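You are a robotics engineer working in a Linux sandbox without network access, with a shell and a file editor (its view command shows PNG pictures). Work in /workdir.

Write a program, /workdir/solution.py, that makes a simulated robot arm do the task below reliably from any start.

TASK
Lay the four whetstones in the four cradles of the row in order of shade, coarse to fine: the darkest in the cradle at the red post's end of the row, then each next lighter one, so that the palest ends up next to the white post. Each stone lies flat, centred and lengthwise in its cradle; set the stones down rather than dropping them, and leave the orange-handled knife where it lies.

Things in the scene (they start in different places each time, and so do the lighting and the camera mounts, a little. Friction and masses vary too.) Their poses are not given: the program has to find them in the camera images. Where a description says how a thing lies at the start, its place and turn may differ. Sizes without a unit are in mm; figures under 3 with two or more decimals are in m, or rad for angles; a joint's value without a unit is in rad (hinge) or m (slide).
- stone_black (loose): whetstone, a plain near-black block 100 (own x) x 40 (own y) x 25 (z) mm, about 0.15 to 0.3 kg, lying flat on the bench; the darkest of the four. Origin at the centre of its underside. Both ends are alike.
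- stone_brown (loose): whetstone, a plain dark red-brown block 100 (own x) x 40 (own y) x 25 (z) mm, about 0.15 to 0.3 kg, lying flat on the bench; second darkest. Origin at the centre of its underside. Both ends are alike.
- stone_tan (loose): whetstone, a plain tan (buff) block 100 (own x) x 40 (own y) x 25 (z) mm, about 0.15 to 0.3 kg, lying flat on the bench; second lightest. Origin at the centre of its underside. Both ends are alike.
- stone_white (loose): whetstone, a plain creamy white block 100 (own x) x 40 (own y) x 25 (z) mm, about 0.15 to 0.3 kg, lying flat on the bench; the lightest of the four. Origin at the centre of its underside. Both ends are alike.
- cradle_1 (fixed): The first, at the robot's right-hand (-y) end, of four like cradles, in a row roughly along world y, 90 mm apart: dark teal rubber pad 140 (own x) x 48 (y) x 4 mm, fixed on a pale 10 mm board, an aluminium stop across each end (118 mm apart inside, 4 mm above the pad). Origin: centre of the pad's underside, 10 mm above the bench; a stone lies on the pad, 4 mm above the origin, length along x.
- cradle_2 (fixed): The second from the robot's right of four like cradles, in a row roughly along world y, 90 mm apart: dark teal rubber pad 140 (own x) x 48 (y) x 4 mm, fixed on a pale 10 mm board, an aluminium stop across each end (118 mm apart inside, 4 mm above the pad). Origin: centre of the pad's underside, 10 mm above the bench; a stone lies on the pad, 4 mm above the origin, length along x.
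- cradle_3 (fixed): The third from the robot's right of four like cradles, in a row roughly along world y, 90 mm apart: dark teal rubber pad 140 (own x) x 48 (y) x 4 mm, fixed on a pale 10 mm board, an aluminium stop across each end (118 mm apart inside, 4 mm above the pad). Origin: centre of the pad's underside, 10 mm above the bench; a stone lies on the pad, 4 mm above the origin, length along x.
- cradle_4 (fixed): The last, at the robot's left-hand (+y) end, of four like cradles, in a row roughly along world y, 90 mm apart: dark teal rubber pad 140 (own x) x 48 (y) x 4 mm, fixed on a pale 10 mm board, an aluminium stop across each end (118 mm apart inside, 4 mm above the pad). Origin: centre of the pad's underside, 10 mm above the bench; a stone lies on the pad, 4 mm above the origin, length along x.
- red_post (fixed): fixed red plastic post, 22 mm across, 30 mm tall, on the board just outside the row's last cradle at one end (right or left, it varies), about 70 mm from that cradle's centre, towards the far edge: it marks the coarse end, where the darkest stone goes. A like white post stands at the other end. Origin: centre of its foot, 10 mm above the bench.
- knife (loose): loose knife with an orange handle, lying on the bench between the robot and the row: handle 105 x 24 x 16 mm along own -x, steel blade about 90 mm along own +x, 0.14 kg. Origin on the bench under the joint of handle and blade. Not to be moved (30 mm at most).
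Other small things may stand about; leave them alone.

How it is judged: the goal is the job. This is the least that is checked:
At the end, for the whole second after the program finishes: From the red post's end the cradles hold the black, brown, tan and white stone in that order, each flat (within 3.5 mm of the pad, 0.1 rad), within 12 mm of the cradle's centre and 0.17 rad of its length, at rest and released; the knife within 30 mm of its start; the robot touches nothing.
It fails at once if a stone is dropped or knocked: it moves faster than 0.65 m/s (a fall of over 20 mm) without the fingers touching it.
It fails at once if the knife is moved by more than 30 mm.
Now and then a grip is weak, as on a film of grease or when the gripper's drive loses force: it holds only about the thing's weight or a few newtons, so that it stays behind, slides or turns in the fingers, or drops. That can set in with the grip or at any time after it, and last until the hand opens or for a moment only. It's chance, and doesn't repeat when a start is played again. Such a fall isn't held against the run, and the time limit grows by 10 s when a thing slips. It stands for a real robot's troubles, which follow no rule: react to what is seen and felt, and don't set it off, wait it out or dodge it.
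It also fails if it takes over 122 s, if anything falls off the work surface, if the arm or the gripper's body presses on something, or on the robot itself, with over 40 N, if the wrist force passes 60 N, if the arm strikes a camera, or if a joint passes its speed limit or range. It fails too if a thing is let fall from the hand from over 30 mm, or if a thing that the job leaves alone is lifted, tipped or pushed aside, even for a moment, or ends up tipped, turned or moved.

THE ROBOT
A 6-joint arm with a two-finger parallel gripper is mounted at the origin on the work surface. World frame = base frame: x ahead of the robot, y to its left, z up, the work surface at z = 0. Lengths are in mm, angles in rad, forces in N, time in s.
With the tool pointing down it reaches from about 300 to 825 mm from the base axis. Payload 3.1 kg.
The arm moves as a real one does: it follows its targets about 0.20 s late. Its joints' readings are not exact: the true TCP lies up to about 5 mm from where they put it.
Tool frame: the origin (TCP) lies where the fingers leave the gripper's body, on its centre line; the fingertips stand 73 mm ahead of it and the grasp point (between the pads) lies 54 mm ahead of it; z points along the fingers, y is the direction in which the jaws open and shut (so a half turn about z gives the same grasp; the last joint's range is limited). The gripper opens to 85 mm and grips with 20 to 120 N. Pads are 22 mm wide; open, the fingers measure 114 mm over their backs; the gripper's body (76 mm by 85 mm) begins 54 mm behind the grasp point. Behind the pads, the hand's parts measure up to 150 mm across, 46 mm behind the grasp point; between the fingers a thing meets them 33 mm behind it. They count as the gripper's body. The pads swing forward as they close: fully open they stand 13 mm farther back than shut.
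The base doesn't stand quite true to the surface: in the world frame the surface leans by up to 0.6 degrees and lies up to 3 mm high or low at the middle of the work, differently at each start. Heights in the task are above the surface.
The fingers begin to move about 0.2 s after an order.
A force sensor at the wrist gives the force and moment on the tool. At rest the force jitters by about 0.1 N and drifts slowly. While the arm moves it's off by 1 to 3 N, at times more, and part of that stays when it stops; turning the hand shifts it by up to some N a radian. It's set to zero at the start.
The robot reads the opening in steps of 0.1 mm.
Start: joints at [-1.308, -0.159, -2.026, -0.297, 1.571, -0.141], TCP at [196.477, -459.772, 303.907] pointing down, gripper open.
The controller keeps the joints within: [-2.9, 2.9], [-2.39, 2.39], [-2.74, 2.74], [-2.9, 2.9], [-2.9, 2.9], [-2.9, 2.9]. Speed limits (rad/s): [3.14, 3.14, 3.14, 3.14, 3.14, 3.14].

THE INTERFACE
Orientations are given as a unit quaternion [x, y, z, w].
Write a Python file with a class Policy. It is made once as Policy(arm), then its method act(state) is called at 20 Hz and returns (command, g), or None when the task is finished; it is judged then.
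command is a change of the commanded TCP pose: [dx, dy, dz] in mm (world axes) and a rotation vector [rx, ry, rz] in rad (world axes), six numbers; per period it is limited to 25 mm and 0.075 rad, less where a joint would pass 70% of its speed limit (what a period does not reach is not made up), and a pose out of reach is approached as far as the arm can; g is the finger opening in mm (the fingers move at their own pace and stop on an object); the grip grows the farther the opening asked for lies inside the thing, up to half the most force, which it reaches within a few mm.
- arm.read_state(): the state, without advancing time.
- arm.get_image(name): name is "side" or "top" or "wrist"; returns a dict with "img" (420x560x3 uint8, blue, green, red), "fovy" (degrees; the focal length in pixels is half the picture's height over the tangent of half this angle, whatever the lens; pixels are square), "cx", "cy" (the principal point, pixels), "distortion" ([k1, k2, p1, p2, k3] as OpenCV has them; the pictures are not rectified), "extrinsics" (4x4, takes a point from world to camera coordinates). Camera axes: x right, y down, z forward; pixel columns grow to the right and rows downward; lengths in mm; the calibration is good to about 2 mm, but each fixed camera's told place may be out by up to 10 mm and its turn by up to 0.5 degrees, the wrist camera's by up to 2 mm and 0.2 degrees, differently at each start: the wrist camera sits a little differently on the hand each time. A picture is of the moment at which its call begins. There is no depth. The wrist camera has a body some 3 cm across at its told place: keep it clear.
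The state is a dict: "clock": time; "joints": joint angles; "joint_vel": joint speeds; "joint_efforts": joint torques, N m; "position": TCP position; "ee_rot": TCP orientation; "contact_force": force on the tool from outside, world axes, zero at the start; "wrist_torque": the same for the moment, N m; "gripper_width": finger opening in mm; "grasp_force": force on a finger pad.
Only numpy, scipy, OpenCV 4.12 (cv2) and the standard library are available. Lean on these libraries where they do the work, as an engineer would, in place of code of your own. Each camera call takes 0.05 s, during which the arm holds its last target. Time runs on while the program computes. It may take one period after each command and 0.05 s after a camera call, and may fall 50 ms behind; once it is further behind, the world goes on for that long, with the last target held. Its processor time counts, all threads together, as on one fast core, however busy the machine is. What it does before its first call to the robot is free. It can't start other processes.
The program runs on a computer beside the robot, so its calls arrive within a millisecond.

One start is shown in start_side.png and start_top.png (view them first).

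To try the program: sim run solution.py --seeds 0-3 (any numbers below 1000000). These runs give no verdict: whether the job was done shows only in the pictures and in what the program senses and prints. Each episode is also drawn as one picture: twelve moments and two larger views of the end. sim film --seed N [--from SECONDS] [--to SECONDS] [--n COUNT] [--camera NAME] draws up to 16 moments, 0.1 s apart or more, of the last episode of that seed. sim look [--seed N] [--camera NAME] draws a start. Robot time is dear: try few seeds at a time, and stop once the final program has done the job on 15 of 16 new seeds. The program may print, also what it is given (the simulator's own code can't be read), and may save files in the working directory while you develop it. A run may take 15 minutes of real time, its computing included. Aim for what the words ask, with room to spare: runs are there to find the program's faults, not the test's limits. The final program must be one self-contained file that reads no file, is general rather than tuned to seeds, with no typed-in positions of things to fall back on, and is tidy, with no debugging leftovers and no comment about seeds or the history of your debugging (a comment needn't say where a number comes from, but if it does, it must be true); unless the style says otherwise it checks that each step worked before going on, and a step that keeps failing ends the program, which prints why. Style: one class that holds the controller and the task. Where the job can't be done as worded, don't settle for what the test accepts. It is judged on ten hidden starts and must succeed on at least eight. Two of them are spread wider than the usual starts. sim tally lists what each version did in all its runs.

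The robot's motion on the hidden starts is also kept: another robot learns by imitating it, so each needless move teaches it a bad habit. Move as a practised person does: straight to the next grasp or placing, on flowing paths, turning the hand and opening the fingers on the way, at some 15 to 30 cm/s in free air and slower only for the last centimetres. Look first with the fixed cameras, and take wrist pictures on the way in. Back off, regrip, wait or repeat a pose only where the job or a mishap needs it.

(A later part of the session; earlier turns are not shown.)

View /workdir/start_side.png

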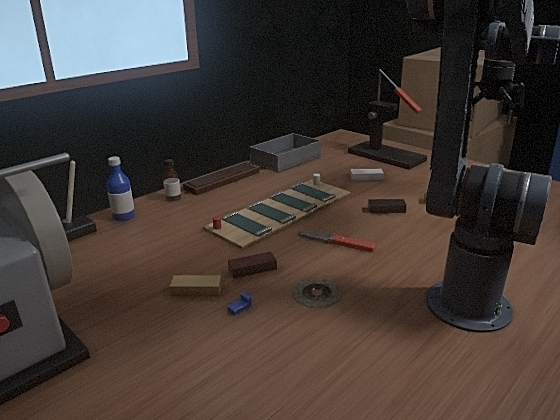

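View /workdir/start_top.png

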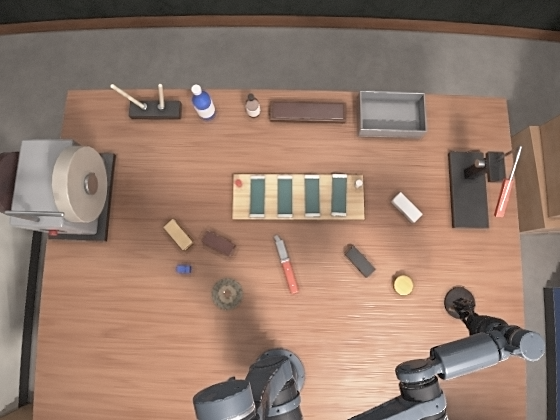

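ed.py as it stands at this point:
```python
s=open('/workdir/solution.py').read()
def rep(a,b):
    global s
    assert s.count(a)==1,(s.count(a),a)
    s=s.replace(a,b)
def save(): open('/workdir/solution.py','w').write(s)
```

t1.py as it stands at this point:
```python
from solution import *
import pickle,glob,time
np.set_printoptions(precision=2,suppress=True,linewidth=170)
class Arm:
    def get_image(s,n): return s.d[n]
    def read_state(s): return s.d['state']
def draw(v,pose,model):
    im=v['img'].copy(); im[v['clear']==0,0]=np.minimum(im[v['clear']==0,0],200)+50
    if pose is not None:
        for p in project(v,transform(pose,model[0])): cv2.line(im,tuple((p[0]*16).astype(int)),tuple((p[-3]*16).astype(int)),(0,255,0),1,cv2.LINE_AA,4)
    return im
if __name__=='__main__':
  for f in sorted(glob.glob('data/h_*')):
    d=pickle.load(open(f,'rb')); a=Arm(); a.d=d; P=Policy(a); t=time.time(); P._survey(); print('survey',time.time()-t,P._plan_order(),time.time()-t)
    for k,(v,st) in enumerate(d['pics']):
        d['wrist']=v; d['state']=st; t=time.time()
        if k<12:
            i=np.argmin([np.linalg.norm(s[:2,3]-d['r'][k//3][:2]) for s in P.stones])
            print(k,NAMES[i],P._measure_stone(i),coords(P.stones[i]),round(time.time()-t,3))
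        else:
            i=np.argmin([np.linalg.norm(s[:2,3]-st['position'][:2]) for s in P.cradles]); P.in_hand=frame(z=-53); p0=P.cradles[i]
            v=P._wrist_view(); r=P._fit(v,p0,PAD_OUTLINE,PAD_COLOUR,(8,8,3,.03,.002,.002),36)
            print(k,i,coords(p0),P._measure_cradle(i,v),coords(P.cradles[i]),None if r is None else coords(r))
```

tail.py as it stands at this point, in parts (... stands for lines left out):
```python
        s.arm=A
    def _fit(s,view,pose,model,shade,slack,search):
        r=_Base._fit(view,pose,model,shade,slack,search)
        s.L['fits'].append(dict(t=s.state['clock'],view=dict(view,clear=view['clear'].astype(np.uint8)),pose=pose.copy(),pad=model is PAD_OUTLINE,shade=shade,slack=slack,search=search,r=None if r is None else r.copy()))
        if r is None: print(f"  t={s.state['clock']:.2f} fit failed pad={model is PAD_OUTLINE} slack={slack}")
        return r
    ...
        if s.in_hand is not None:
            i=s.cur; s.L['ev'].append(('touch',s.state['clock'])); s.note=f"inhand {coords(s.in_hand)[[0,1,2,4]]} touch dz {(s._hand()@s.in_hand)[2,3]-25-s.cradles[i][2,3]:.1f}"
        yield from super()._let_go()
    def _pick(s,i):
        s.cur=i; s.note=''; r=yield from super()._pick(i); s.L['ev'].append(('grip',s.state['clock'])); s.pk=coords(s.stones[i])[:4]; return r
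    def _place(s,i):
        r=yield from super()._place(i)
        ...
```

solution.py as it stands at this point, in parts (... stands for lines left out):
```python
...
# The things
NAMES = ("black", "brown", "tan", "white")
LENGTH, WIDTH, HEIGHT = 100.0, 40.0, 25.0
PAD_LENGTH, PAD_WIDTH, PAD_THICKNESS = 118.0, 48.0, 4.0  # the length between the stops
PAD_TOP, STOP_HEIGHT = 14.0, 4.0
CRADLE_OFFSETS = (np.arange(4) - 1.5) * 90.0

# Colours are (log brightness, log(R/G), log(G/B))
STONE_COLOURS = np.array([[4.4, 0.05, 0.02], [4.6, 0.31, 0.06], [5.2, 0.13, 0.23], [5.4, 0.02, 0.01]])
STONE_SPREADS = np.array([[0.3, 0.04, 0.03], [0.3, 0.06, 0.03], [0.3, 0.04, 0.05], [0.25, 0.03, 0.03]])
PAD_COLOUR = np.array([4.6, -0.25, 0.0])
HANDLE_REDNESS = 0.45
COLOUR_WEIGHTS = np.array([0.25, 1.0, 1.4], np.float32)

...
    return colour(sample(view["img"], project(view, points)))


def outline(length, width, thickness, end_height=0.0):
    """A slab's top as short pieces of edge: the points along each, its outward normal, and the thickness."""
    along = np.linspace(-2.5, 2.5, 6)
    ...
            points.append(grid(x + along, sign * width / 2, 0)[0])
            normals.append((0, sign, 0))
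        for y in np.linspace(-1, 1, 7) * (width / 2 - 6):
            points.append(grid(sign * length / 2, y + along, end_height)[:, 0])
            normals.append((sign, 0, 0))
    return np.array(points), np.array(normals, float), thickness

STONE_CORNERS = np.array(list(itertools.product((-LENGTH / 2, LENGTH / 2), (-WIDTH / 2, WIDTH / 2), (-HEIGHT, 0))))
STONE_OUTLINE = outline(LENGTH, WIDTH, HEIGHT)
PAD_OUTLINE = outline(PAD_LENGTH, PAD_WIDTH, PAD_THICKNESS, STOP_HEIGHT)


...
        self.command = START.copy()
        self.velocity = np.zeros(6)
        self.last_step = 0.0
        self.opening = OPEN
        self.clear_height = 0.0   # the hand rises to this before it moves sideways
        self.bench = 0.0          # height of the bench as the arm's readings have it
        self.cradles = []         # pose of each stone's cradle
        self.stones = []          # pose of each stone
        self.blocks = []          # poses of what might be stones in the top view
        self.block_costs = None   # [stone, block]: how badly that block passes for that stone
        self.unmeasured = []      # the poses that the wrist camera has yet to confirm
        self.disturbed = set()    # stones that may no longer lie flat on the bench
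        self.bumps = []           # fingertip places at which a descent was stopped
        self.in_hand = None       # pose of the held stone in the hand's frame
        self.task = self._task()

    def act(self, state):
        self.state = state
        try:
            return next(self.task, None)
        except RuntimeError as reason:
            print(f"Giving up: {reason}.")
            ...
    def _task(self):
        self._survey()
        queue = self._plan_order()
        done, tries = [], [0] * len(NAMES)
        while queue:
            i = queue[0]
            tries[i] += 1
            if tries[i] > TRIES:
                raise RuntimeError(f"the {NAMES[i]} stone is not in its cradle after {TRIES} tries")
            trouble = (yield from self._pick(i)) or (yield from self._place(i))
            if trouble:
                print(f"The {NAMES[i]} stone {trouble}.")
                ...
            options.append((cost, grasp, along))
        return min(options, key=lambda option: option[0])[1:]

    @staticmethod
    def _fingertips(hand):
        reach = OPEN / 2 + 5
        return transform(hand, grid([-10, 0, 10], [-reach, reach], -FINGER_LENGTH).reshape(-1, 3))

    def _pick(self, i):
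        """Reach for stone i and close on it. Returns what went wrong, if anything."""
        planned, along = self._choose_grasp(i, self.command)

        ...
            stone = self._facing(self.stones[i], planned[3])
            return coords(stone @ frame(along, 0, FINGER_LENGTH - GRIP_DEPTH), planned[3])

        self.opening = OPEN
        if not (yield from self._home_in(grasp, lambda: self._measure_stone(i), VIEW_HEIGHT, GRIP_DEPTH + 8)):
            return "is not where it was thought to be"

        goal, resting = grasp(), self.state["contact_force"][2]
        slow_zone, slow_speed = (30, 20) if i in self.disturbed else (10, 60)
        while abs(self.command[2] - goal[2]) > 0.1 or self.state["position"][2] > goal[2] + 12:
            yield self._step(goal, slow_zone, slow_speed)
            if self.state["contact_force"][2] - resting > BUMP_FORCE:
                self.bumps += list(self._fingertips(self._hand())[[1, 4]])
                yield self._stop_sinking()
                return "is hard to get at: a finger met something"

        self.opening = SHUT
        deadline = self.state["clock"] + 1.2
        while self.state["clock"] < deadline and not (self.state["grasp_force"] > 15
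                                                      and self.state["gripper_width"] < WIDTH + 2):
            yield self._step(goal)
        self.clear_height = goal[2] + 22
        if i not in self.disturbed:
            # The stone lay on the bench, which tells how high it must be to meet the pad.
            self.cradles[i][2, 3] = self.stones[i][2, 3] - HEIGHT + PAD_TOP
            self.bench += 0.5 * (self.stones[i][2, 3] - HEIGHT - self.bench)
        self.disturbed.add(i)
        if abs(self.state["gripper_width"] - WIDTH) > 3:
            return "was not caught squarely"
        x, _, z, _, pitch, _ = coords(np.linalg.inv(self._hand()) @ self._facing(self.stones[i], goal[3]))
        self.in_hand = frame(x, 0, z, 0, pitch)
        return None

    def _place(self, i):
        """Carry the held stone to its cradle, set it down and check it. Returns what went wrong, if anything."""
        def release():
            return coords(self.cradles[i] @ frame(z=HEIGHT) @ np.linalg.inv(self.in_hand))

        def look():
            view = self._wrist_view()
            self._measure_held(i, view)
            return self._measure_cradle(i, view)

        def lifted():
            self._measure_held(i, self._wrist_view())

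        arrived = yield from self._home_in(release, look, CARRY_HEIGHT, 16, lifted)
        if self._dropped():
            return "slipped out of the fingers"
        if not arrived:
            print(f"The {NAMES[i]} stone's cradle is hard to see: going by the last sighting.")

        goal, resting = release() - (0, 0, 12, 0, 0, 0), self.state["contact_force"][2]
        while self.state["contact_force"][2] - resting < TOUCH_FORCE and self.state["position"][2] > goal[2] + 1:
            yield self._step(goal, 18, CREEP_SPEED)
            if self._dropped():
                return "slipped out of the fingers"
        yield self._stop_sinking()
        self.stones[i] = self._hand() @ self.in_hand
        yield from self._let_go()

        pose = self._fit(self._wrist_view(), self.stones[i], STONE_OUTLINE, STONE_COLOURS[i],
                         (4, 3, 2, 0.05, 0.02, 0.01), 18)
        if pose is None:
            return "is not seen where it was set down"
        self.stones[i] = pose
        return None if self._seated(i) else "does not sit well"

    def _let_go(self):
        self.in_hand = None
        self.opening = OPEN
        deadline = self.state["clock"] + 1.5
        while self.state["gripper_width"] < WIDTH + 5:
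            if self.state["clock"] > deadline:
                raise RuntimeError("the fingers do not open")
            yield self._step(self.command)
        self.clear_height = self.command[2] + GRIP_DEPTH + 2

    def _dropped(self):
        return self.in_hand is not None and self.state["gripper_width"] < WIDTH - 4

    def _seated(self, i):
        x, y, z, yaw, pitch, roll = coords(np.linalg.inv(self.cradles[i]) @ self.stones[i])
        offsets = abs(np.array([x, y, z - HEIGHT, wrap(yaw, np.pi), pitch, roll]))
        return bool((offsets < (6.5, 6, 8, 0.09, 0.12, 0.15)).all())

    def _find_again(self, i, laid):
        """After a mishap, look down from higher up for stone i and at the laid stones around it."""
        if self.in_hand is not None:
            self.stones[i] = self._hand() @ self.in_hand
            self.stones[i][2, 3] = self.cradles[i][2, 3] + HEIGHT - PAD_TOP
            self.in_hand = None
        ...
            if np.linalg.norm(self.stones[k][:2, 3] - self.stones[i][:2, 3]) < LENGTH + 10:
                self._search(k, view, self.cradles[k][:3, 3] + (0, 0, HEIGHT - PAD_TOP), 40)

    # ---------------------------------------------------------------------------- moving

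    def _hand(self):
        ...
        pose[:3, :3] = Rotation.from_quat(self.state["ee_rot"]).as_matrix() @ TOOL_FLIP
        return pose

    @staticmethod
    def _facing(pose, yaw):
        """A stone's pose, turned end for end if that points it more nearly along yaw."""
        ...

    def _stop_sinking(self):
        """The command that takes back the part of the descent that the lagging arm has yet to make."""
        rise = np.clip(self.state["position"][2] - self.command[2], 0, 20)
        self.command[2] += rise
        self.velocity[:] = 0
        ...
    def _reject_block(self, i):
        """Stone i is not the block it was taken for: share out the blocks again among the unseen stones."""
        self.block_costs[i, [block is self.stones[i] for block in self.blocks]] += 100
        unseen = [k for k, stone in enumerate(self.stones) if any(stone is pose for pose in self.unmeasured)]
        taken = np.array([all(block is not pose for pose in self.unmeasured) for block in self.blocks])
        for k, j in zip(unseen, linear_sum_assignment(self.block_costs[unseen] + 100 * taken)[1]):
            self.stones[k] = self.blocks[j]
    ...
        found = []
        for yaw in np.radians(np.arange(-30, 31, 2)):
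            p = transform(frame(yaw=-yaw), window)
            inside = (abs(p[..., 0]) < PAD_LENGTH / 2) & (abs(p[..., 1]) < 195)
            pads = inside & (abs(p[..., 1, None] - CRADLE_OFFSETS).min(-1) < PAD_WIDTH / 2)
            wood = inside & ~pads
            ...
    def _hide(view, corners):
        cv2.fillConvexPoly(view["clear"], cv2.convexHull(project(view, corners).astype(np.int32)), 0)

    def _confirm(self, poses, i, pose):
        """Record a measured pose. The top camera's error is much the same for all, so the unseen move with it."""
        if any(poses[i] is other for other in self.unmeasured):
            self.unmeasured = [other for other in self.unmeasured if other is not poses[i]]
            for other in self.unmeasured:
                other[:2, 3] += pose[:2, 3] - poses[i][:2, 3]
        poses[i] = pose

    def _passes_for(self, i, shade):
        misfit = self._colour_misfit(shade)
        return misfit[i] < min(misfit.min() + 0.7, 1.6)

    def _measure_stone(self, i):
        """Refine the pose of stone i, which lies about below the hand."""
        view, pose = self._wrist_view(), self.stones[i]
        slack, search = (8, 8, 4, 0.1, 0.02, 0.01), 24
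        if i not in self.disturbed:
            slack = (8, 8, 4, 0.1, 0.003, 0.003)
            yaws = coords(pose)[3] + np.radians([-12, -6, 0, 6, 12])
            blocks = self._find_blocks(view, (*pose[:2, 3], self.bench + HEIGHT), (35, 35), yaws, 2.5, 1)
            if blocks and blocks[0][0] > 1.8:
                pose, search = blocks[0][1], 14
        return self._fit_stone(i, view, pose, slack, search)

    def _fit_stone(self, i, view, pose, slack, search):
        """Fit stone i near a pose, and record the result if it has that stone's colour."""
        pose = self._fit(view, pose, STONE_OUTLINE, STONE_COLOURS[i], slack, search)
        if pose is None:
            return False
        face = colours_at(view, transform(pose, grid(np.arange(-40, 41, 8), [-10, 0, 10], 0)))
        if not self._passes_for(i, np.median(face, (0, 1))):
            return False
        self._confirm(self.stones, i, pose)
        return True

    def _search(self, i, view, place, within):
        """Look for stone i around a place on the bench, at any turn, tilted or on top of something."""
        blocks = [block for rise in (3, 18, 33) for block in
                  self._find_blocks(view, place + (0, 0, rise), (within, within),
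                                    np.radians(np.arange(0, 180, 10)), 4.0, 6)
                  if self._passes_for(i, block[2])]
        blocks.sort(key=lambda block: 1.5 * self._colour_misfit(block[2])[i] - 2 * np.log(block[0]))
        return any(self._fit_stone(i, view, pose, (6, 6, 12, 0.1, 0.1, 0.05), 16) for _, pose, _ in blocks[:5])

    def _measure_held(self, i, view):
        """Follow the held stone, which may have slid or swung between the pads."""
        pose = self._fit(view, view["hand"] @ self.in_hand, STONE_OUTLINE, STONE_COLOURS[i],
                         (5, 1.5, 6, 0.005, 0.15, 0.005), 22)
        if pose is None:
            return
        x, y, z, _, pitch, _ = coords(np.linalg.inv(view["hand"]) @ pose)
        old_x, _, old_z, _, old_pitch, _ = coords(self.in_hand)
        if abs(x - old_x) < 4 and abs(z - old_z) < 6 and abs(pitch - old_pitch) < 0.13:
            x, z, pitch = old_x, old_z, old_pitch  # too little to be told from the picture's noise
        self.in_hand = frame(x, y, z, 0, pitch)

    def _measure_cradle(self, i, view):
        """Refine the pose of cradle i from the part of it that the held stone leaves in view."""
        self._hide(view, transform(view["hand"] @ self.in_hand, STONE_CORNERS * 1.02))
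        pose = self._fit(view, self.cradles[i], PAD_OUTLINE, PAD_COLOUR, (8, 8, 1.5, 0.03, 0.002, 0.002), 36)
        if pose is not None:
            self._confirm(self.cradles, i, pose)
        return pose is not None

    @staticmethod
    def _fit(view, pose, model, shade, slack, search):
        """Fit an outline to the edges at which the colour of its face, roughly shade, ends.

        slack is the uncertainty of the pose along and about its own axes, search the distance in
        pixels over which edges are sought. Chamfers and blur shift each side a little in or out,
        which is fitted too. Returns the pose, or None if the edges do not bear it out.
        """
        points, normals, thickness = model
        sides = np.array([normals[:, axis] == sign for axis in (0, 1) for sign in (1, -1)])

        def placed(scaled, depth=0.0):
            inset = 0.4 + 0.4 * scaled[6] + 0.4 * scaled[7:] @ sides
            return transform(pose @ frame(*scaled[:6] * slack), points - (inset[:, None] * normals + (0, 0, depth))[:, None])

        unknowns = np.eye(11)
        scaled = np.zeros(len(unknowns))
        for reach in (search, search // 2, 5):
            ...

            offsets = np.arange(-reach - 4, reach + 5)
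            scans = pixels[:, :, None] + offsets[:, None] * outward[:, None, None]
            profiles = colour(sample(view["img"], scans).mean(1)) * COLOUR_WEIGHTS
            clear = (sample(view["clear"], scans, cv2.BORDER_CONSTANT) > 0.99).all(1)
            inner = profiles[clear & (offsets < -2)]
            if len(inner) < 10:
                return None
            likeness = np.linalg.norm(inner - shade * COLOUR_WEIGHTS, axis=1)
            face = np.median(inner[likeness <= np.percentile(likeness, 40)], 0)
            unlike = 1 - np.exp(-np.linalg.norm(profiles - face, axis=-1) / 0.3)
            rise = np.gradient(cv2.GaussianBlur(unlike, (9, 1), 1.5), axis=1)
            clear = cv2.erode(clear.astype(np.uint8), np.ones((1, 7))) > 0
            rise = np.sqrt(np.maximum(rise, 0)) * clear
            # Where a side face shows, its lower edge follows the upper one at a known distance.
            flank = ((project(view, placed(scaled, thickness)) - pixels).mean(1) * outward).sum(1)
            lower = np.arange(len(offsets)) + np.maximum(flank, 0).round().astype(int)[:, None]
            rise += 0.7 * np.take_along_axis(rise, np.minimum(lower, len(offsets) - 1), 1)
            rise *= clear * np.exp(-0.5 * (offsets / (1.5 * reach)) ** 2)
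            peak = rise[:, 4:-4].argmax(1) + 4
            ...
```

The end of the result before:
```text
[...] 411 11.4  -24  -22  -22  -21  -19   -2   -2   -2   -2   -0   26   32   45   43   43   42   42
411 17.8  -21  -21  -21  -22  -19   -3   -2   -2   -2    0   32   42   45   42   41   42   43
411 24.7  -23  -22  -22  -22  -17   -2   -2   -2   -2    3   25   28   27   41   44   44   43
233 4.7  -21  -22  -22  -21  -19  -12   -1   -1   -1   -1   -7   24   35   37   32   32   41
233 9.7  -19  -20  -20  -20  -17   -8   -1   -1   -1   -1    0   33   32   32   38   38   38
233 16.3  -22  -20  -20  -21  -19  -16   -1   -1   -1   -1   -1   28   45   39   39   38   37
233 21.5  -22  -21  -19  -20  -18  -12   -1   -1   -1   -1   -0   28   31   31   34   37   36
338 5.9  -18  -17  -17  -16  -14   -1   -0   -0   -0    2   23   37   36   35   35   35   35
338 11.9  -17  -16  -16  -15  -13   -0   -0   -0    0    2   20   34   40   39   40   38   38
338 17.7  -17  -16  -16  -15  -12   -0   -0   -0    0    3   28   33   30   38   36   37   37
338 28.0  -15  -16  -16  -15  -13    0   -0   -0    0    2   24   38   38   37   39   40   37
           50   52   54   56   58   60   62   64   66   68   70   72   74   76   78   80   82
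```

```bash
cd /workdir; python3 - <<'E'
from ed import *
rep('''PAD_LENGTH, PAD_WIDTH, PAD_THICKNESS = 118.0, 48.0, 4.0  # the length between the stops
PAD_TOP, STOP_HEIGHT = 14.0, 4.0
''','''PAD_LENGTH, PAD_WIDTH, PAD_THICKNESS, PAD_TOP = 140.0, 48.0, 4.0, 14.0
BETWEEN_STOPS = 118.0
BOARD_REACH = (76.0, 72.0)  # how far the board extends from a cradle's centre
''')
rep("PAD_COLOUR = np.array([4.6, -0.25, 0.0])\n","")
rep("def outline(length, width, thickness, end_height=0.0):","def outline(length, width, thickness):")
rep("y + along, end_height)","y + along, 0)")
rep("outline(PAD_LENGTH, PAD_WIDTH, PAD_THICKNESS, STOP_HEIGHT)","outline(PAD_LENGTH, PAD_WIDTH, PAD_THICKNESS)")
rep("(abs(p[..., 0]) < PAD_LENGTH / 2)","(abs(p[..., 0]) < BETWEEN_STOPS / 2)")
rep('''def outline(''','''def unlike_stone(i, colours, inner):
    """From 0 to 1, how far colours are from that of stone i, as it looks among the inner samples."""
    colours = colours * COLOUR_WEIGHTS
    distance = np.linalg.norm(colours[inner] - STONE_COLOURS[i] * COLOUR_WEIGHTS, axis=1)
    face = np.median(colours[inner][distance <= np.percentile(distance, 40)], 0)
    return 1 - np.exp(-np.linalg.norm(colours - face, axis=-1) / 0.3)


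def unlike_cradle(colours, _inner):
    """From 0 to 1, how warm colours are: the board is, the teal pad and its grey stops are not."""
    return 1 - np.exp(-np.maximum(colours[..., 1] + colours[..., 2] - 0.03, 0) / 0.2)


def outline(''')
rep('''    def _fit(view, pose, model, shade, slack, search):
        """Fit an outline to the edges at which the colour of its face, roughly shade, ends.
''','''    def _fit(view, pose, model, unlike, slack, search):
        """Fit an outline to the edges at which unlike(), of the picture's colours, rises.
''')
rep('''            profiles = colour(sample(view["img"], scans).mean(1)) * COLOUR_WEIGHTS
''','')
rep('''            inner = profiles[clear & (offsets < -2)]
            if len(inner) < 10:
                return None
            likeness = np.linalg.norm(inner - shade * COLOUR_WEIGHTS, axis=1)
            face = np.median(inner[likeness <= np.percentile(likeness, 40)], 0)
            unlike = 1 - np.exp(-np.linalg.norm(profiles - face, axis=-1) / 0.3)
            rise = np.gradient(cv2.GaussianBlur(unlike, (9, 1), 1.5), axis=1)
''','''            inner = clear & (offsets < -2)
            if inner.sum() < 10:
                return None
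            profiles = unlike(colour(sample(view["img"], scans).mean(1)), inner)
            rise = np.gradient(cv2.GaussianBlur(profiles, (9, 1), 1.5), axis=1)
''')
rep("rise += 0.7 * np.take","rise += 0.95 * np.take")
rep("at > 0.17","at > 0.18")
rep("0.4 * scaled[6] + 0.4 * scaled[7:]","0.5 * scaled[6] + 0.5 * scaled[7:]")
rep("PAD_OUTLINE, PAD_COLOUR,","PAD_OUTLINE, unlike_cradle,")
s2=open('/workdir/solution.py').read()
import ed
a=ed.s.index("    def _passes_for"); b=ed.s.index("    @staticmethod\n    def _fit(view")
ed.s=ed.s[:a]+'''    def _passes_for(self, i, shade):
        misfit = self._colour_misfit(shade)
        return misfit[i] < min(misfit.min() + 0.7, 1.6)

    def _support(self, i, pose):
        """How high stone i would rest at a pose, on the bench, the board or other stones, and whether on bare bench."""
        footprint = transform(pose, grid(np.linspace(-45, 45, 7), [-16, 0, 16], 0))
        heights = np.full(footprint.shape[:2], self.bench)
        slabs = [(cradle, BOARD_REACH) for cradle in self.cradles]
        slabs += [(stone, (LENGTH / 2, WIDTH / 2)) for k, stone in enumerate(self.stones) if k != i]
        for slab, reach in slabs:
            over = (abs(transform(np.linalg.inv(slab), footprint)[..., :2]) < reach).all(-1)
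            heights[over] = np.maximum(heights[over], slab[2, 3])
        return max(heights[1, 3], (heights.min() + heights.max()) / 2), heights.max() == self.bench

    def _fit_stone(self, i, view, pose, search):
        """Fit stone i lying near a pose, and record the result if it has that stone's colour."""
        height, on_bench = self._support(i, pose)
        x, y, _, yaw, _, _ = coords(pose)
        slack = (8, 8, 3, 0.1, 0.003, 0.003) if on_bench else (8, 8, 2, 0.1, 0.08, 0.06)
        pose = self._fit(view, frame(x, y, height + HEIGHT, yaw), STONE_OUTLINE,
                         functools.partial(unlike_stone, i), slack, search)
        if pose is None:
            return False
        face = colours_at(view, transform(pose, grid(np.arange(-40, 41, 8), [-10, 0, 10], 0)))
        if not self._passes_for(i, np.median(face, (0, 1))):
            return False
        self._confirm(self.stones, i, frame(*coords(pose)[:4]))
        return True

    def _measure_stone(self, i):
        """Refine the pose of stone i, which lies about below the hand."""
        view, pose = self._wrist_view(), self.stones[i]
        if self._is_unmeasured(pose):
            yaws = coords(pose)[3] + np.radians([-12, -6, 0, 6, 12])
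            blocks = self._find_blocks(view, (*pose[:2, 3], self.bench + HEIGHT), (35, 35), yaws, 2.5, 1)
            if blocks and blocks[0][0] > 1.8 and self._fit_stone(i, view, blocks[0][1], 14):
                return True
        return self._fit_stone(i, view, pose, 22)

    def _search(self, i, view, place, within):
        """Look for stone i around a place, at any turn, tilted or on top of something."""
        blocks = [block for rise in (3, 18, 36) for block in
                  self._find_blocks(view, (*place, self.bench + HEIGHT + rise), (within, within),
                                    np.radians(np.arange(0, 180, 10)), 4.0, 6)
                  if self._passes_for(i, block[2])]
        blocks.sort(key=lambda block: 1.5 * self._colour_misfit(block[2])[i] - 2 * np.log(block[0]))
        return any(self._fit_stone(i, view, pose, 20) for _, pose, _ in blocks[:5])

    def _measure_held(self, i, view):
        """Follow the held stone, which may have slid or swung between the pads."""
        pose = self._fit(view, view["hand"] @ self.in_hand, STONE_OUTLINE, functools.partial(unlike_stone, i),
                         (3, 1.5, 5, 0.005, 0.12, 0.005), 22)
        self.grip_seen = pose is not None
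        if pose is None:
            return
        x, y, z, _, pitch, _ = coords(np.linalg.inv(view["hand"]) @ pose)
        old_x, _, old_z, _, old_pitch, _ = coords(self.in_hand)
        if abs(x - old_x) < 4 and abs(z - old_z) < 6 and abs(pitch - old_pitch) < 0.13:
            x, z, pitch = old_x, old_z, old_pitch  # too little to be told from the picture's noise
        self.in_hand = frame(x, y, z, 0, pitch)

    def _measure_cradle(self, i, view, stone):
        """Refine the pose of cradle i from the part of it that a stone at the given pose leaves in view."""
        view = dict(view, clear=view["clear"].copy())
        self._hide(view, transform(stone, STONE_CORNERS * 1.02))
        pose = self._fit(view, self.cradles[i], PAD_OUTLINE, unlike_cradle, (8, 8, 1.5, 0.03, 0.002, 0.002), 36)
        if pose is not None:
            self._confirm(self.cradles, i, pose)
        return pose is not None

'''+ed.s[b:]
rep('''    def _confirm(self''','''    def _is_unmeasured(self, pose):
        return any(pose is other for other in self.unmeasured)

    def _confirm(self''')
rep("if any(poses[i] is other for other in self.unmeasured):","if self._is_unmeasured(poses[i]):")
rep("if any(stone is pose for pose in self.unmeasured)]","if self._is_unmeasured(stone)]")
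rep("[all(block is not pose for pose in self.unmeasured) for block in self.blocks]","[not self._is_unmeasured(block) for block in self.blocks]")
rep("        self.disturbed = set()    # stones that may no longer lie flat on the bench\n","")
rep("        self.task = ","        self.grip_seen = False    # whether the latest picture bore that pose out\n        self.task = ")

a=ed.s.index("        goal, resting = grasp()"); b=ed.s.index("    def _let_go")
ed.s=ed.s[:a]+'''        goal, resting = grasp(), self.state["contact_force"][2]
        on_bench = self._support(i, self.stones[i])[1]
        slow_zone, slow_speed = (28, 25) if wary else (10, 60)
        while self.command[2] > goal[2] + 0.1 or self.state["position"][2] > goal[2] + 12:
            yield self._step(goal, slow_zone, slow_speed)
            if self.state["contact_force"][2] - resting > BUMP_FORCE:
                yield self._stop_sinking()
                if self.command[2] > goal[2] + 9:
                    self.bumps += list(self._fingertips(self._hand())[[1, 4]])
                    self.clear_height = goal[2] + GRIP_DEPTH + 5
                    return "is hard to get at: a finger met something"
                goal = self.command.copy()  # deep enough to grip

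        self.opening = SHUT
        deadline = self.state["clock"] + 1.2
        while self.state["clock"] < deadline and not (self.state["grasp_force"] > 15
                                                      and self.state["gripper_width"] < WIDTH + 2):
            yield self._step(goal)
        self.clear_height = goal[2] + 22
        if abs(self.state["gripper_width"] - WIDTH) > 3.5:
            yield from self._let_go()
            return "was not caught squarely"
        x, _, z = transform(np.linalg.inv(self._hand()), self.stones[i][:3, 3])
        self.in_hand = frame(x, 0, z)
        if on_bench:
            # The stone lay on the bench, which tells how high it must be to meet the pad.
            self.cradles[i][2, 3] = self.stones[i][2, 3] - HEIGHT + PAD_TOP
            self.bench += 0.5 * (self.stones[i][2, 3] - HEIGHT - self.bench)
        return None

    def _place(self, i):
        """Carry the held stone to its cradle, set it down and check it. Returns what went wrong, if anything."""
        def release():
            return coords(self.cradles[i] @ frame(z=HEIGHT) @ np.linalg.inv(self.in_hand))

        def look():
            view = self._wrist_view()
            self._measure_held(i, view)
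            return self._measure_cradle(i, view, view["hand"] @ self.in_hand)

        def lifted():
            self._measure_held(i, self._wrist_view())

        arrived = yield from self._home_in(release, look, CARRY_HEIGHT, 16, lifted)
        if not arrived and not self._dropped():
            print(f"The {NAMES[i]} stone's cradle is hard to see: going by the last sighting.")

        # The hand aims below the pad and creeps the last part, from higher up if the grip is in doubt.
        goal, resting = release() - (0, 0, 14, 0, 0, 0), self.state["contact_force"][2]
        slow_zone = 14 + (5 if self.grip_seen else 16)
        while (self.state["contact_force"][2] - resting < TOUCH_FORCE and not self._dropped()
               and self.state["position"][2] > goal[2] + 2):
            yield self._step(goal, slow_zone, CREEP_SPEED)
        self.stones[i] = self._hand() @ self.in_hand
        if self._dropped():
            self.in_hand = None
            return "slipped out of the fingers"
        yield self._stop_sinking()
        yield from self._let_go()

        view = self._wrist_view()
        pose = self._fit(view, self.stones[i], STONE_OUTLINE, functools.partial(unlike_stone, i),
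                         (3, 3, 2, 0.05, 0.02, 0.01), 18)
        if pose is None:
            return "is not seen where it was set down"
        self.stones[i] = pose
        self._measure_cradle(i, view, pose)
        return None if self._seated(i) else "does not sit well"

'''+ed.s[b:]
rep('''    def _pick(self, i):
        """Reach for stone i and close on it. Returns what went wrong, if anything."""''','''    def _pick(self, i, wary):
        """Reach for stone i and close on it. Returns what went wrong, if anything.

        A wary hand feels its way down, as a stone that fell may lie against something.
        """''')
rep("self._pick(i))","self._pick(i, wary))")
rep('''        done, tries = [], [0] * len(NAMES)
        while queue:
            i = queue[0]
''','''        done, tries = [], [0] * len(NAMES)
        first_places = [None] * len(NAMES)
        while queue:
            i = queue[0]
''')
rep("        first_places = [None] * len(NAMES)\n","")
rep("self._pick(i, wary))","self._pick(i, wary=tries[i] > 1))")
rep('''        x, y, z, yaw, pitch, roll = coords(np.linalg.inv(self.cradles[i]) @ self.stones[i])
        offsets = abs(np.array([x, y, z - HEIGHT, wrap(yaw, np.pi), pitch, roll]))
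        return bool((offsets < (6.5, 6, 8, 0.09, 0.12, 0.15)).all())''','''        x, y, z, yaw, _, _ = coords(np.linalg.inv(self.cradles[i]) @ self.stones[i])
        return bool((np.abs([x, y, z - HEIGHT, wrap(yaw, np.pi)]) < (6.5, 6, 9, 0.09)).all())''')
a=ed.s.index('''        if self.in_hand is not None:
            self.stones[i] = self._hand()'''); b=ed.s.index("    # ---------------------------------------------------------------------------- moving")
ed.s=ed.s[:a]+'''        self.opening = OPEN
        place = self.stones[i][:2, 3].copy()
        for height in (185, 300):
            lookout = frame(*place, self.bench + height, self.command[3]) @ frame(x=-12)
            yield from self._move(coords(lookout, self.command[3]))
            view = self._wrist_view()
            if self._search(i, view, place, 0.5 * height):
                break
        else:
            if not self._is_unmeasured(self.stones[i]):
                raise RuntimeError(f"the {NAMES[i]} stone cannot be found lying on its broad face")
            self._reject_block(i)
        for k in laid:
            if np.linalg.norm(self.stones[k][:2, 3] - self.stones[i][:2, 3]) < LENGTH + 10:
                self._search(k, view, self.stones[k][:2, 3], 40)

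'''+ed.s[b:]
rep('''rise = np.clip(self.state["position"][2] - self.command[2], 0, 20)''','''rise = np.clip(self.state["position"][2] + 1 - self.command[2], 0, 20)''')
save()
E
sed -i 's/def _pick(s,i):/def _pick(s,i,wary):/; s/super()._pick(i)/super()._pick(i,wary)/; s/shade=shade,/shade=None if model is PAD_OUTLINE else shade.args[0],/' tail.py
cat > replay.py <<'E'
from t1 import *
import sys,functools
def unl(f):
    if f['pad']: return unlike_cradle
    sh=f['shade']; i=sh if np.isscalar(sh) else int(np.argmin(abs(STONE_COLOURS-sh).sum(1))); return functools.partial(unlike_stone,i)
def refit(f,slack=None):
    v=f['view']; v['clear']=v['clear'].astype(np.float32)
    return Policy._fit(v,f['pose'],PAD_OUTLINE if f['pad'] else STONE_OUTLINE,unl(f),slack or f['slack'],f['search'])
if __name__=='__main__':
  for fn in sorted(glob.glob('data/r_*')):
    L=pickle.load(open(fn,'rb'))
    for f in L['fits']:
        kind='pad' if f['pad'] else 'held' if f['slack'][1]==1.5 else 'rel' if f['slack'][1]==3 else 'stone'
        r=refit(f,{'held':(3,1.5,5,.005,.12,.005),'rel':(3,3,2,.05,.02,.01)}.get(kind))
        base=f['r'] if kind in('pad','stone') and f['r'] is not None else f['pose']
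        print(kind,fn[7:10],round(f['t'],1),f['r'] is not None,None if r is None else coords(np.linalg.inv(base)@r))
E
python3 replay.py | sort -s -k1,1 | paste - - 
```

```text
held 233 3.7 True [ 0.73 -0.18  0.64  0.   -0.02  0.  ]	held 233 4.4 True [0.06 0.16 1.08 0.   0.04 0.  ]
held 233 4.7 True [ 0.14 -0.3  -1.01  0.   -0.02  0.  ]	held 233 8.4 True [ 0.62 -0.2  -0.26 -0.   -0.04 -0.  ]
held 233 9.3 False None	held 233 9.7 True [ 0.62  0.13  0.04 -0.   -0.01 -0.  ]
held 233 14.2 True [ 1.13 -0.18  1.23  0.   -0.02  0.  ]	held 233 15.9 True [ 1.01 -0.27  0.03  0.   -0.04  0.  ]
held 233 16.3 True [ 1.8   0.26 -1.39 -0.   -0.06 -0.  ]	held 233 20.3 True [ 1.17 -0.08  0.19  0.   -0.02 -0.  ]
held 233 21.1 True [ 1.23  0.01 -0.1  -0.   -0.02 -0.  ]	held 233 21.2 True [ 1.22 -0.02 -0.01 -0.   -0.02 -0.  ]
held 233 21.4 True [ 1.22 -0.03  0.    0.   -0.02 -0.  ]	held 233 21.5 True [ 1.21 -0.02  0.01 -0.   -0.02 -0.  ]
held 320 3.4 True [ 1.06 -0.63 -0.59 -0.   -0.02 -0.  ]	held 320 4.7 True [-0.55 -0.17  0.67  0.    0.01  0.  ]
held 320 5.0 True [-2.57 -0.21  0.67 -0.   -0.01 -0.  ]	held 320 8.7 True [ 1.14 -0.76 -0.09  0.   -0.06  0.  ]
held 320 10.0 True [-0.37 -0.2   0.33  0.    0.03  0.  ]	held 320 10.1 True [-0.65 -0.37  0.09  0.    0.06  0.  ]
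held 320 15.0 True [ 0.31 -0.55 -0.1   0.    0.03  0.  ]	held 320 15.8 True [-0.34 -0.15 -2.26  0.   -0.05  0.  ]
held 320 16.2 True [-0.4  -0.   -0.12  0.    0.02  0.  ]	held 320 20.5 True [ 0.66 -0.68  0.72 -0.   -0.   -0.  ]
held 320 21.5 True [-0.31 -0.2   0.21  0.   -0.03  0.  ]	held 320 21.9 True [-0.81 -0.19  0.56  0.    0.01  0.  ]
held 320 22.0 True [-3.6  -0.18  1.1   0.    0.01  0.  ]	held 320 22.1 True [-3.8  -0.21  1.31  0.    0.03  0.  ]
held 326 3.5 True [ 1.05  1.19 -0.33  0.   -0.04  0.  ]	held 326 5.0 True [ 0.66  0.03  0.45  0.   -0.01  0.  ]
held 326 5.4 True [ 0.83 -0.22 -1.74  0.   -0.03  0.  ]	held 326 5.7 True [ 1.22  0.49  0.43 -0.01  0.01 -0.  ]
held 326 10.8 True [ 0.15  1.25  0.6   0.   -0.   -0.  ]	held 326 12.7 True [ 0.06  0.16  0.9  -0.    0.01 -0.  ]
held 326 13.1 True [ 0.02 -0.15  0.61 -0.    0.01 -0.  ]	held 326 13.3 True [-0.22 -0.07  0.11  0.   -0.01  0.  ]
held 326 17.1 True [ 0.91  1.03 -0.38 -0.   -0.06  0.  ]	held 326 18.2 True [ 0.49 -0.08 -0.47 -0.   -0.04  0.  ]
held 326 18.6 True [ 0.25  0.57  1.   -0.   -0.    0.  ]	held 326 22.9 True [  0.31   0.72 -19.06  -0.     0.12   0.  ]
held 326 31.4 True [  0.7    0.79 -15.15   0.    -0.11  -0.  ]	held 326 35.6 True [-0.86  1.41  1.64  0.    0.04 -0.  ]
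held 326 37.0 False None	held 326 37.3 False None
held 338 3.5 True [ 0.08 -0.33 -1.45  0.   -0.01  0.  ]	held 338 5.5 True [ 0.06 -0.06 -1.39  0.   -0.01  0.  ]
held 338 5.9 True [-0.16  0.22 -2.66  0.   -0.04 -0.  ]	held 338 9.8 True [ 0.65 -0.15 -0.04 -0.    0.01 -0.  ]
held 338 11.6 True [ 0.61  0.04  0.63 -0.    0.02 -0.  ]	held 338 11.9 True [ 0.57 -0.05  0.69 -0.    0.02 -0.  ]
held 338 16.1 True None	held 338 17.4 True [ 0.42 -0.06 -0.21  0.   -0.01  0.  ]
held 338 17.7 True [ 0.39 -0.36 -2.61  0.01 -0.04  0.  ]	held 338 22.2 True [ -0.56  -0.38 -14.34  -0.     0.02  -0.  ]
held 338 26.4 True [ 0.91  0.05 -1.05  0.   -0.03 -0.  ]	held 338 27.6 True [ 0.66 -0.1  -2.04  0.   -0.08  0.  ]
held 338 27.8 True [-0.46 -0.49 -0.59  0.    0.08  0.  ]	held 338 28.0 True [-0.21  0.34  0.01  0.01  0.04  0.  ]
held 411 3.5 True [-0.1  -0.38 -0.   -0.    0.   -0.  ]	held 411 5.5 True [-0.34 -0.07 -0.1  -0.   -0.01 -0.  ]
held 411 5.8 True [-0.05  0.06 -0.53 -0.    0.01 -0.  ]	held 411 9.7 True [ 0.02 -0.51 -0.7   0.   -0.03  0.  ]
held 411 10.9 True [ 0.42 -0.02  1.42  0.   -0.03  0.  ]	held 411 11.3 True [ 1.32  0.59  0.09 -0.   -0.07 -0.  ]
held 411 11.4 True [ 0.57 -0.12  0.64  0.   -0.04  0.  ]	held 411 15.7 False None
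held 411 17.4 True [-0.39 -0.31  0.28 -0.   -0.03 -0.  ]	held 411 17.8 True [-0.42 -0.01  0.13 -0.   -0.02 -0.  ]
held 411 22.4 True [ 1.3  -0.05  0.29 -0.   -0.01  0.  ]	held 411 24.4 True [ 1.59 -0.19  1.02  0.   -0.04  0.  ]
held 411 24.7 True [ 1.8  -0.02  0.48  0.   -0.04  0.  ]	pad 233 4.4 True [ 0.8   0.06 -0.03  0.    0.    0.  ]
pad 233 4.7 True [ 1.08 -0.25  0.09  0.01 -0.    0.  ]	pad 233 9.3 True None
pad 233 9.7 True [ 0.67 -0.26  0.24  0.01 -0.    0.  ]	pad 233 15.9 True None
pad 233 16.3 True [ 0.87 -0.4   0.11  0.01 -0.    0.  ]	pad 233 21.1 False None
pad 233 21.2 True [ 0.71 -0.32  0.15  0.01 -0.    0.  ]	pad 233 21.4 True [ 0.88  0.3   0.21 -0.01 -0.    0.  ]
pad 233 21.5 True [ 0.96 -0.37  0.23  0.01 -0.    0.  ]	pad 320 4.7 True [-0.95  0.19  0.17 -0.   -0.    0.  ]
pad 320 5.0 True [-0.75 -0.09  0.21  0.   -0.    0.  ]	pad 320 10.0 True [-1.06  0.3   0.12 -0.01 -0.   -0.  ]
pad 320 10.1 True [-0.93 -0.42  0.2   0.01 -0.    0.  ]	pad 320 15.8 True [-0.78 -0.34  0.17  0.   -0.   -0.  ]
pad 320 16.2 True [-0.96  0.19  0.22 -0.   -0.    0.  ]	pad 320 21.5 True [-1.44  0.74  0.38 -0.02 -0.   -0.  ]
pad 320 21.9 False [-1.74  0.77  0.21 -0.02 -0.   -0.  ]	pad 320 22.0 False [-0.63  0.57  0.19 -0.01 -0.   -0.  ]
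pad 320 22.1 True [-0.43 -2.73 -0.23  0.03 -0.   -0.  ]	pad 326 5.0 True [-0.88 -0.06  0.35  0.   -0.    0.  ]
pad 326 5.4 True [-10.82  -0.13   0.02   0.     0.    -0.  ]	pad 326 5.7 True [-10.9   -0.46  -0.1    0.01   0.     0.  ]
pad 326 12.7 True None	pad 326 13.1 True [-11.02   0.11   0.02  -0.     0.    -0.  ]
pad 326 13.3 True [-10.48   0.54  -0.16  -0.01   0.    -0.  ]	pad 326 18.2 True None
pad 326 18.6 True [-1.23 -0.4   0.11  0.01 -0.   -0.  ]	pad 326 37.0 True [-1.11  0.17  0.14 -0.   -0.   -0.  ]
pad 326 37.3 True [-1.35 -0.3   0.22  0.   -0.    0.  ]	pad 338 5.5 True [-0.71  0.02  0.26  0.   -0.    0.  ]
pad 338 5.9 True [-0.76  0.65  0.27 -0.01 -0.    0.  ]	pad 338 11.6 True [-0.45 -0.19  0.11 -0.   -0.   -0.  ]
pad 338 11.9 True [-0.38  0.59  0.17 -0.01 -0.   -0.  ]	pad 338 17.4 True [-0.6  -0.06  0.39  0.   -0.    0.  ]
pad 338 17.7 True [-0.97 -0.53  0.38  0.01 -0.    0.  ]	pad 338 27.6 False None
pad 338 27.8 True [-0.85  0.02  0.31  0.   -0.    0.  ]	pad 338 28.0 True [-0.73 -0.24  0.33  0.   -0.    0.  ]
pad 411 5.5 True [-1.1   0.02  0.25  0.   -0.    0.  ]	pad 411 5.8 True [-0.8   0.44  0.37 -0.01 -0.    0.  ]
pad 411 10.9 True None	pad 411 11.3 True [-1.11  0.12  0.4  -0.   -0.    0.  ]
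pad 411 11.4 True [-0.83 -0.    0.41  0.   -0.    0.  ]	pad 411 17.4 True [-0.85  0.05  0.21  0.   -0.    0.  ]
pad 411 17.8 True [-0.55  0.09  0.25 -0.   -0.    0.  ]	pad 411 24.4 True None
pad 411 24.7 True [-1.17  0.26  0.49 -0.   -0.   -0.  ]	rel 233 5.8 True [ 0.08  0.7   0.6  -0.   -0.01  0.  ]
rel 233 10.7 True [ 0.89 -0.07 -0.45 -0.01 -0.02 -0.  ]	rel 233 17.3 True [ 1.4   0.43  0.34 -0.01 -0.   -0.  ]
rel 233 22.5 True [ 0.2  -0.09  0.52 -0.    0.01  0.  ]	rel 320 6.1 True [-0.42 -0.45  0.01  0.   -0.   -0.  ]
rel 320 11.0 False [-0.89 -0.45 -0.59 -0.    0.01  0.  ]	rel 320 17.7 True [ 0.86 -0.27 -0.3   0.   -0.01  0.  ]
rel 320 23.4 True [-4.82 -0.54 -0.27  0.   -0.    0.  ]	rel 326 6.7 True [ 0.48 -0.74 -0.7  -0.   -0.04  0.  ]
rel 326 14.4 True [-0.51 -0.06  0.02  0.01 -0.01  0.  ]	rel 326 19.8 True [-0.26 -0.51  0.5  -0.    0.08  0.  ]
rel 326 38.1 True None	rel 338 7.0 True [ 0.65 -0.84  0.35 -0.   -0.02  0.  ]
rel 338 12.9 True [ 0.57  0.1  -0.02 -0.    0.01 -0.  ]	rel 338 18.8 True [ 1.21  0.04 -0.53  0.    0.02  0.  ]
rel 338 29.1 True None	rel 411 6.8 True [ 0.27 -0.26 -0.64 -0.01 -0.   -0.  ]
rel 411 12.6 True [ 0.04 -0.57  0.03 -0.   -0.02 -0.  ]	rel 411 18.8 True [-0.   -0.2  -0.06 -0.    0.   -0.  ]
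rel 411 25.9 True [ 1.8   0.01 -0.04  0.   -0.02 -0.  ]	stone 233 2.0 True [-0.14  0.12  0.93  0.   -0.   -0.  ]
stone 233 2.3 True [-0.1   0.01  0.42 -0.    0.    0.  ]	stone 233 6.8 True [-0.02  0.01  0.05  0.    0.    0.  ]
stone 233 7.1 True [ 2.38  0.08 -3.69  0.    0.    0.  ]	stone 233 12.5 True [-0.08  0.    0.12 -0.   -0.    0.  ]
stone 233 12.8 True [-0.01 -0.    0.1  -0.   -0.    0.  ]	stone 233 18.6 True [ 0.07  0.01 -0.14 -0.   -0.   -0.  ]
stone 233 19.0 True [ 0.13  0.01 -0.22  0.   -0.   -0.  ]	stone 320 1.8 True [ 0.13 -0.01 -0.14 -0.   -0.    0.  ]
stone 320 1.9 True [ 0.16 -0.   -0.2   0.   -0.   -0.  ]	stone 320 7.2 True [-0.08 -0.02  0.29 -0.   -0.   -0.  ]
stone 320 7.5 True [ 0.07 -0.03 -0.05 -0.   -0.    0.  ]	stone 320 12.2 True [ 0.04 -0.    0.18  0.    0.   -0.  ]
stone 320 13.5 True [ 0.22 -0.09 -0.43 -0.    0.   -0.  ]	stone 320 13.8 True [ 0.07  0.   -0.07 -0.    0.    0.  ]
stone 320 18.9 True [-3.46  0.32 -5.09  0.   -0.    0.  ]	stone 320 19.3 True [-0.37 -0.01 -0.62 -0.   -0.   -0.  ]
stone 326 1.8 True [-0.02 -0.06  0.16 -0.   -0.    0.  ]	stone 326 2.2 True [ 0.13  0.   -0.12 -0.   -0.   -0.  ]
stone 326 9.2 True [ 0.08  0.03  0.15 -0.    0.   -0.  ]	stone 326 9.5 True [ 0.03 -0.    0.07 -0.    0.   -0.  ]
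stone 326 15.4 True [ 0.21 -0.06  0.46 -0.   -0.    0.  ]	stone 326 15.8 True [-0.01 -0.    0.07  0.    0.   -0.  ]
stone 326 15.9 True [-0.05  0.    0.02 -0.   -0.   -0.  ]	stone 326 21.4 True [ 0.01  0.02  0.   -0.    0.    0.  ]
stone 326 21.7 True [-0.04  0.01  0.1  -0.    0.    0.  ]	stone 326 24.1 True [-0.07  0.01 -0.04  0.   -0.01 -0.  ]
stone 326 24.2 True [-0.01 -0.   -0.16 -0.   -0.    0.  ]	stone 326 24.8 True [-0.11  0.01  0.43 -0.   -0.   -0.  ]
stone 326 27.9 True [ 0.01  0.02  0.19 -0.   -0.   -0.  ]	stone 326 27.9 True [-0.   -0.01 -0.06  0.    0.    0.  ]
stone 326 28.6 True [ 0.11 -0.01 -0.64  0.   -0.02 -0.  ]	stone 326 28.9 True [ 0.17 -0.01 -0.39  0.   -0.01  0.  ]
stone 326 29.2 True [ 1.24  0.05 -2.48 -0.    0.   -0.  ]	stone 326 29.4 True [-0.1   0.09  0.1  -0.01  0.01 -0.  ]
stone 326 32.8 True [-0.04 -0.01  0.07 -0.   -0.01 -0.  ]	stone 326 32.8 True [ 0.01  0.08 -0.17 -0.    0.   -0.  ]
stone 326 33.4 True [ 0.13  0.01 -0.22  0.   -0.   -0.  ]	stone 326 33.8 True [ 0.2  -0.01 -0.63 -0.   -0.01 -0.  ]
stone 326 34.0 True [ 1.68 -0.01 -2.81  0.   -0.   -0.  ]	stone 326 34.1 True [-0.02  0.05 -0.06 -0.    0.   -0.  ]
stone 338 1.7 True [ 0.03 -0.02  0.5   0.   -0.    0.  ]	stone 338 2.1 True [ 0.    0.    0.14  0.   -0.   -0.  ]
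stone 338 8.2 True [ 0.04  0.04  0.15 -0.   -0.    0.  ]	stone 338 8.5 True [-0.08  0.   -0.07 -0.    0.   -0.  ]
stone 338 8.6 True [-0.06 -0.   -0.04  0.    0.    0.  ]	stone 338 14.3 True [ 0.03  0.04 -0.    0.    0.    0.  ]
stone 338 14.9 True [ 0.02 -0.    0.03 -0.    0.   -0.  ]	stone 338 20.3 True [-0.01  0.04  0.03  0.    0.    0.  ]
stone 338 20.9 True [ 0.16 -0.01 -0.21 -0.   -0.   -0.  ]	stone 338 23.3 True [ 0.17  0.01 -0.26  0.    0.   -0.  ]
stone 338 23.4 True [ 0.2   0.01 -0.32  0.    0.   -0.  ]	stone 338 23.8 True [ 0.24  0.   -0.38 -0.    0.    0.  ]
stone 411 1.7 True [ 0.11 -0.02  0.57 -0.    0.   -0.  ]	stone 411 1.9 True [0.11 0.   0.44 0.   0.   0.  ]
stone 411 8.0 True [ 0.14 -0.07  0.41  0.   -0.   -0.  ]	stone 411 8.3 True [ 0.12 -0.01  0.32 -0.   -0.    0.  ]
stone 411 14.0 True [-0.17  0.1  -0.17 -0.    0.    0.  ]	stone 411 14.4 True [-0.   -0.    0.05  0.    0.    0.  ]
stone 411 20.7 True [ 0.2   0.01 -0.37  0.    0.   -0.  ]	stone 411 20.9 True [-0.01  0.   -0.08  0.   -0.   -0.  ]
```

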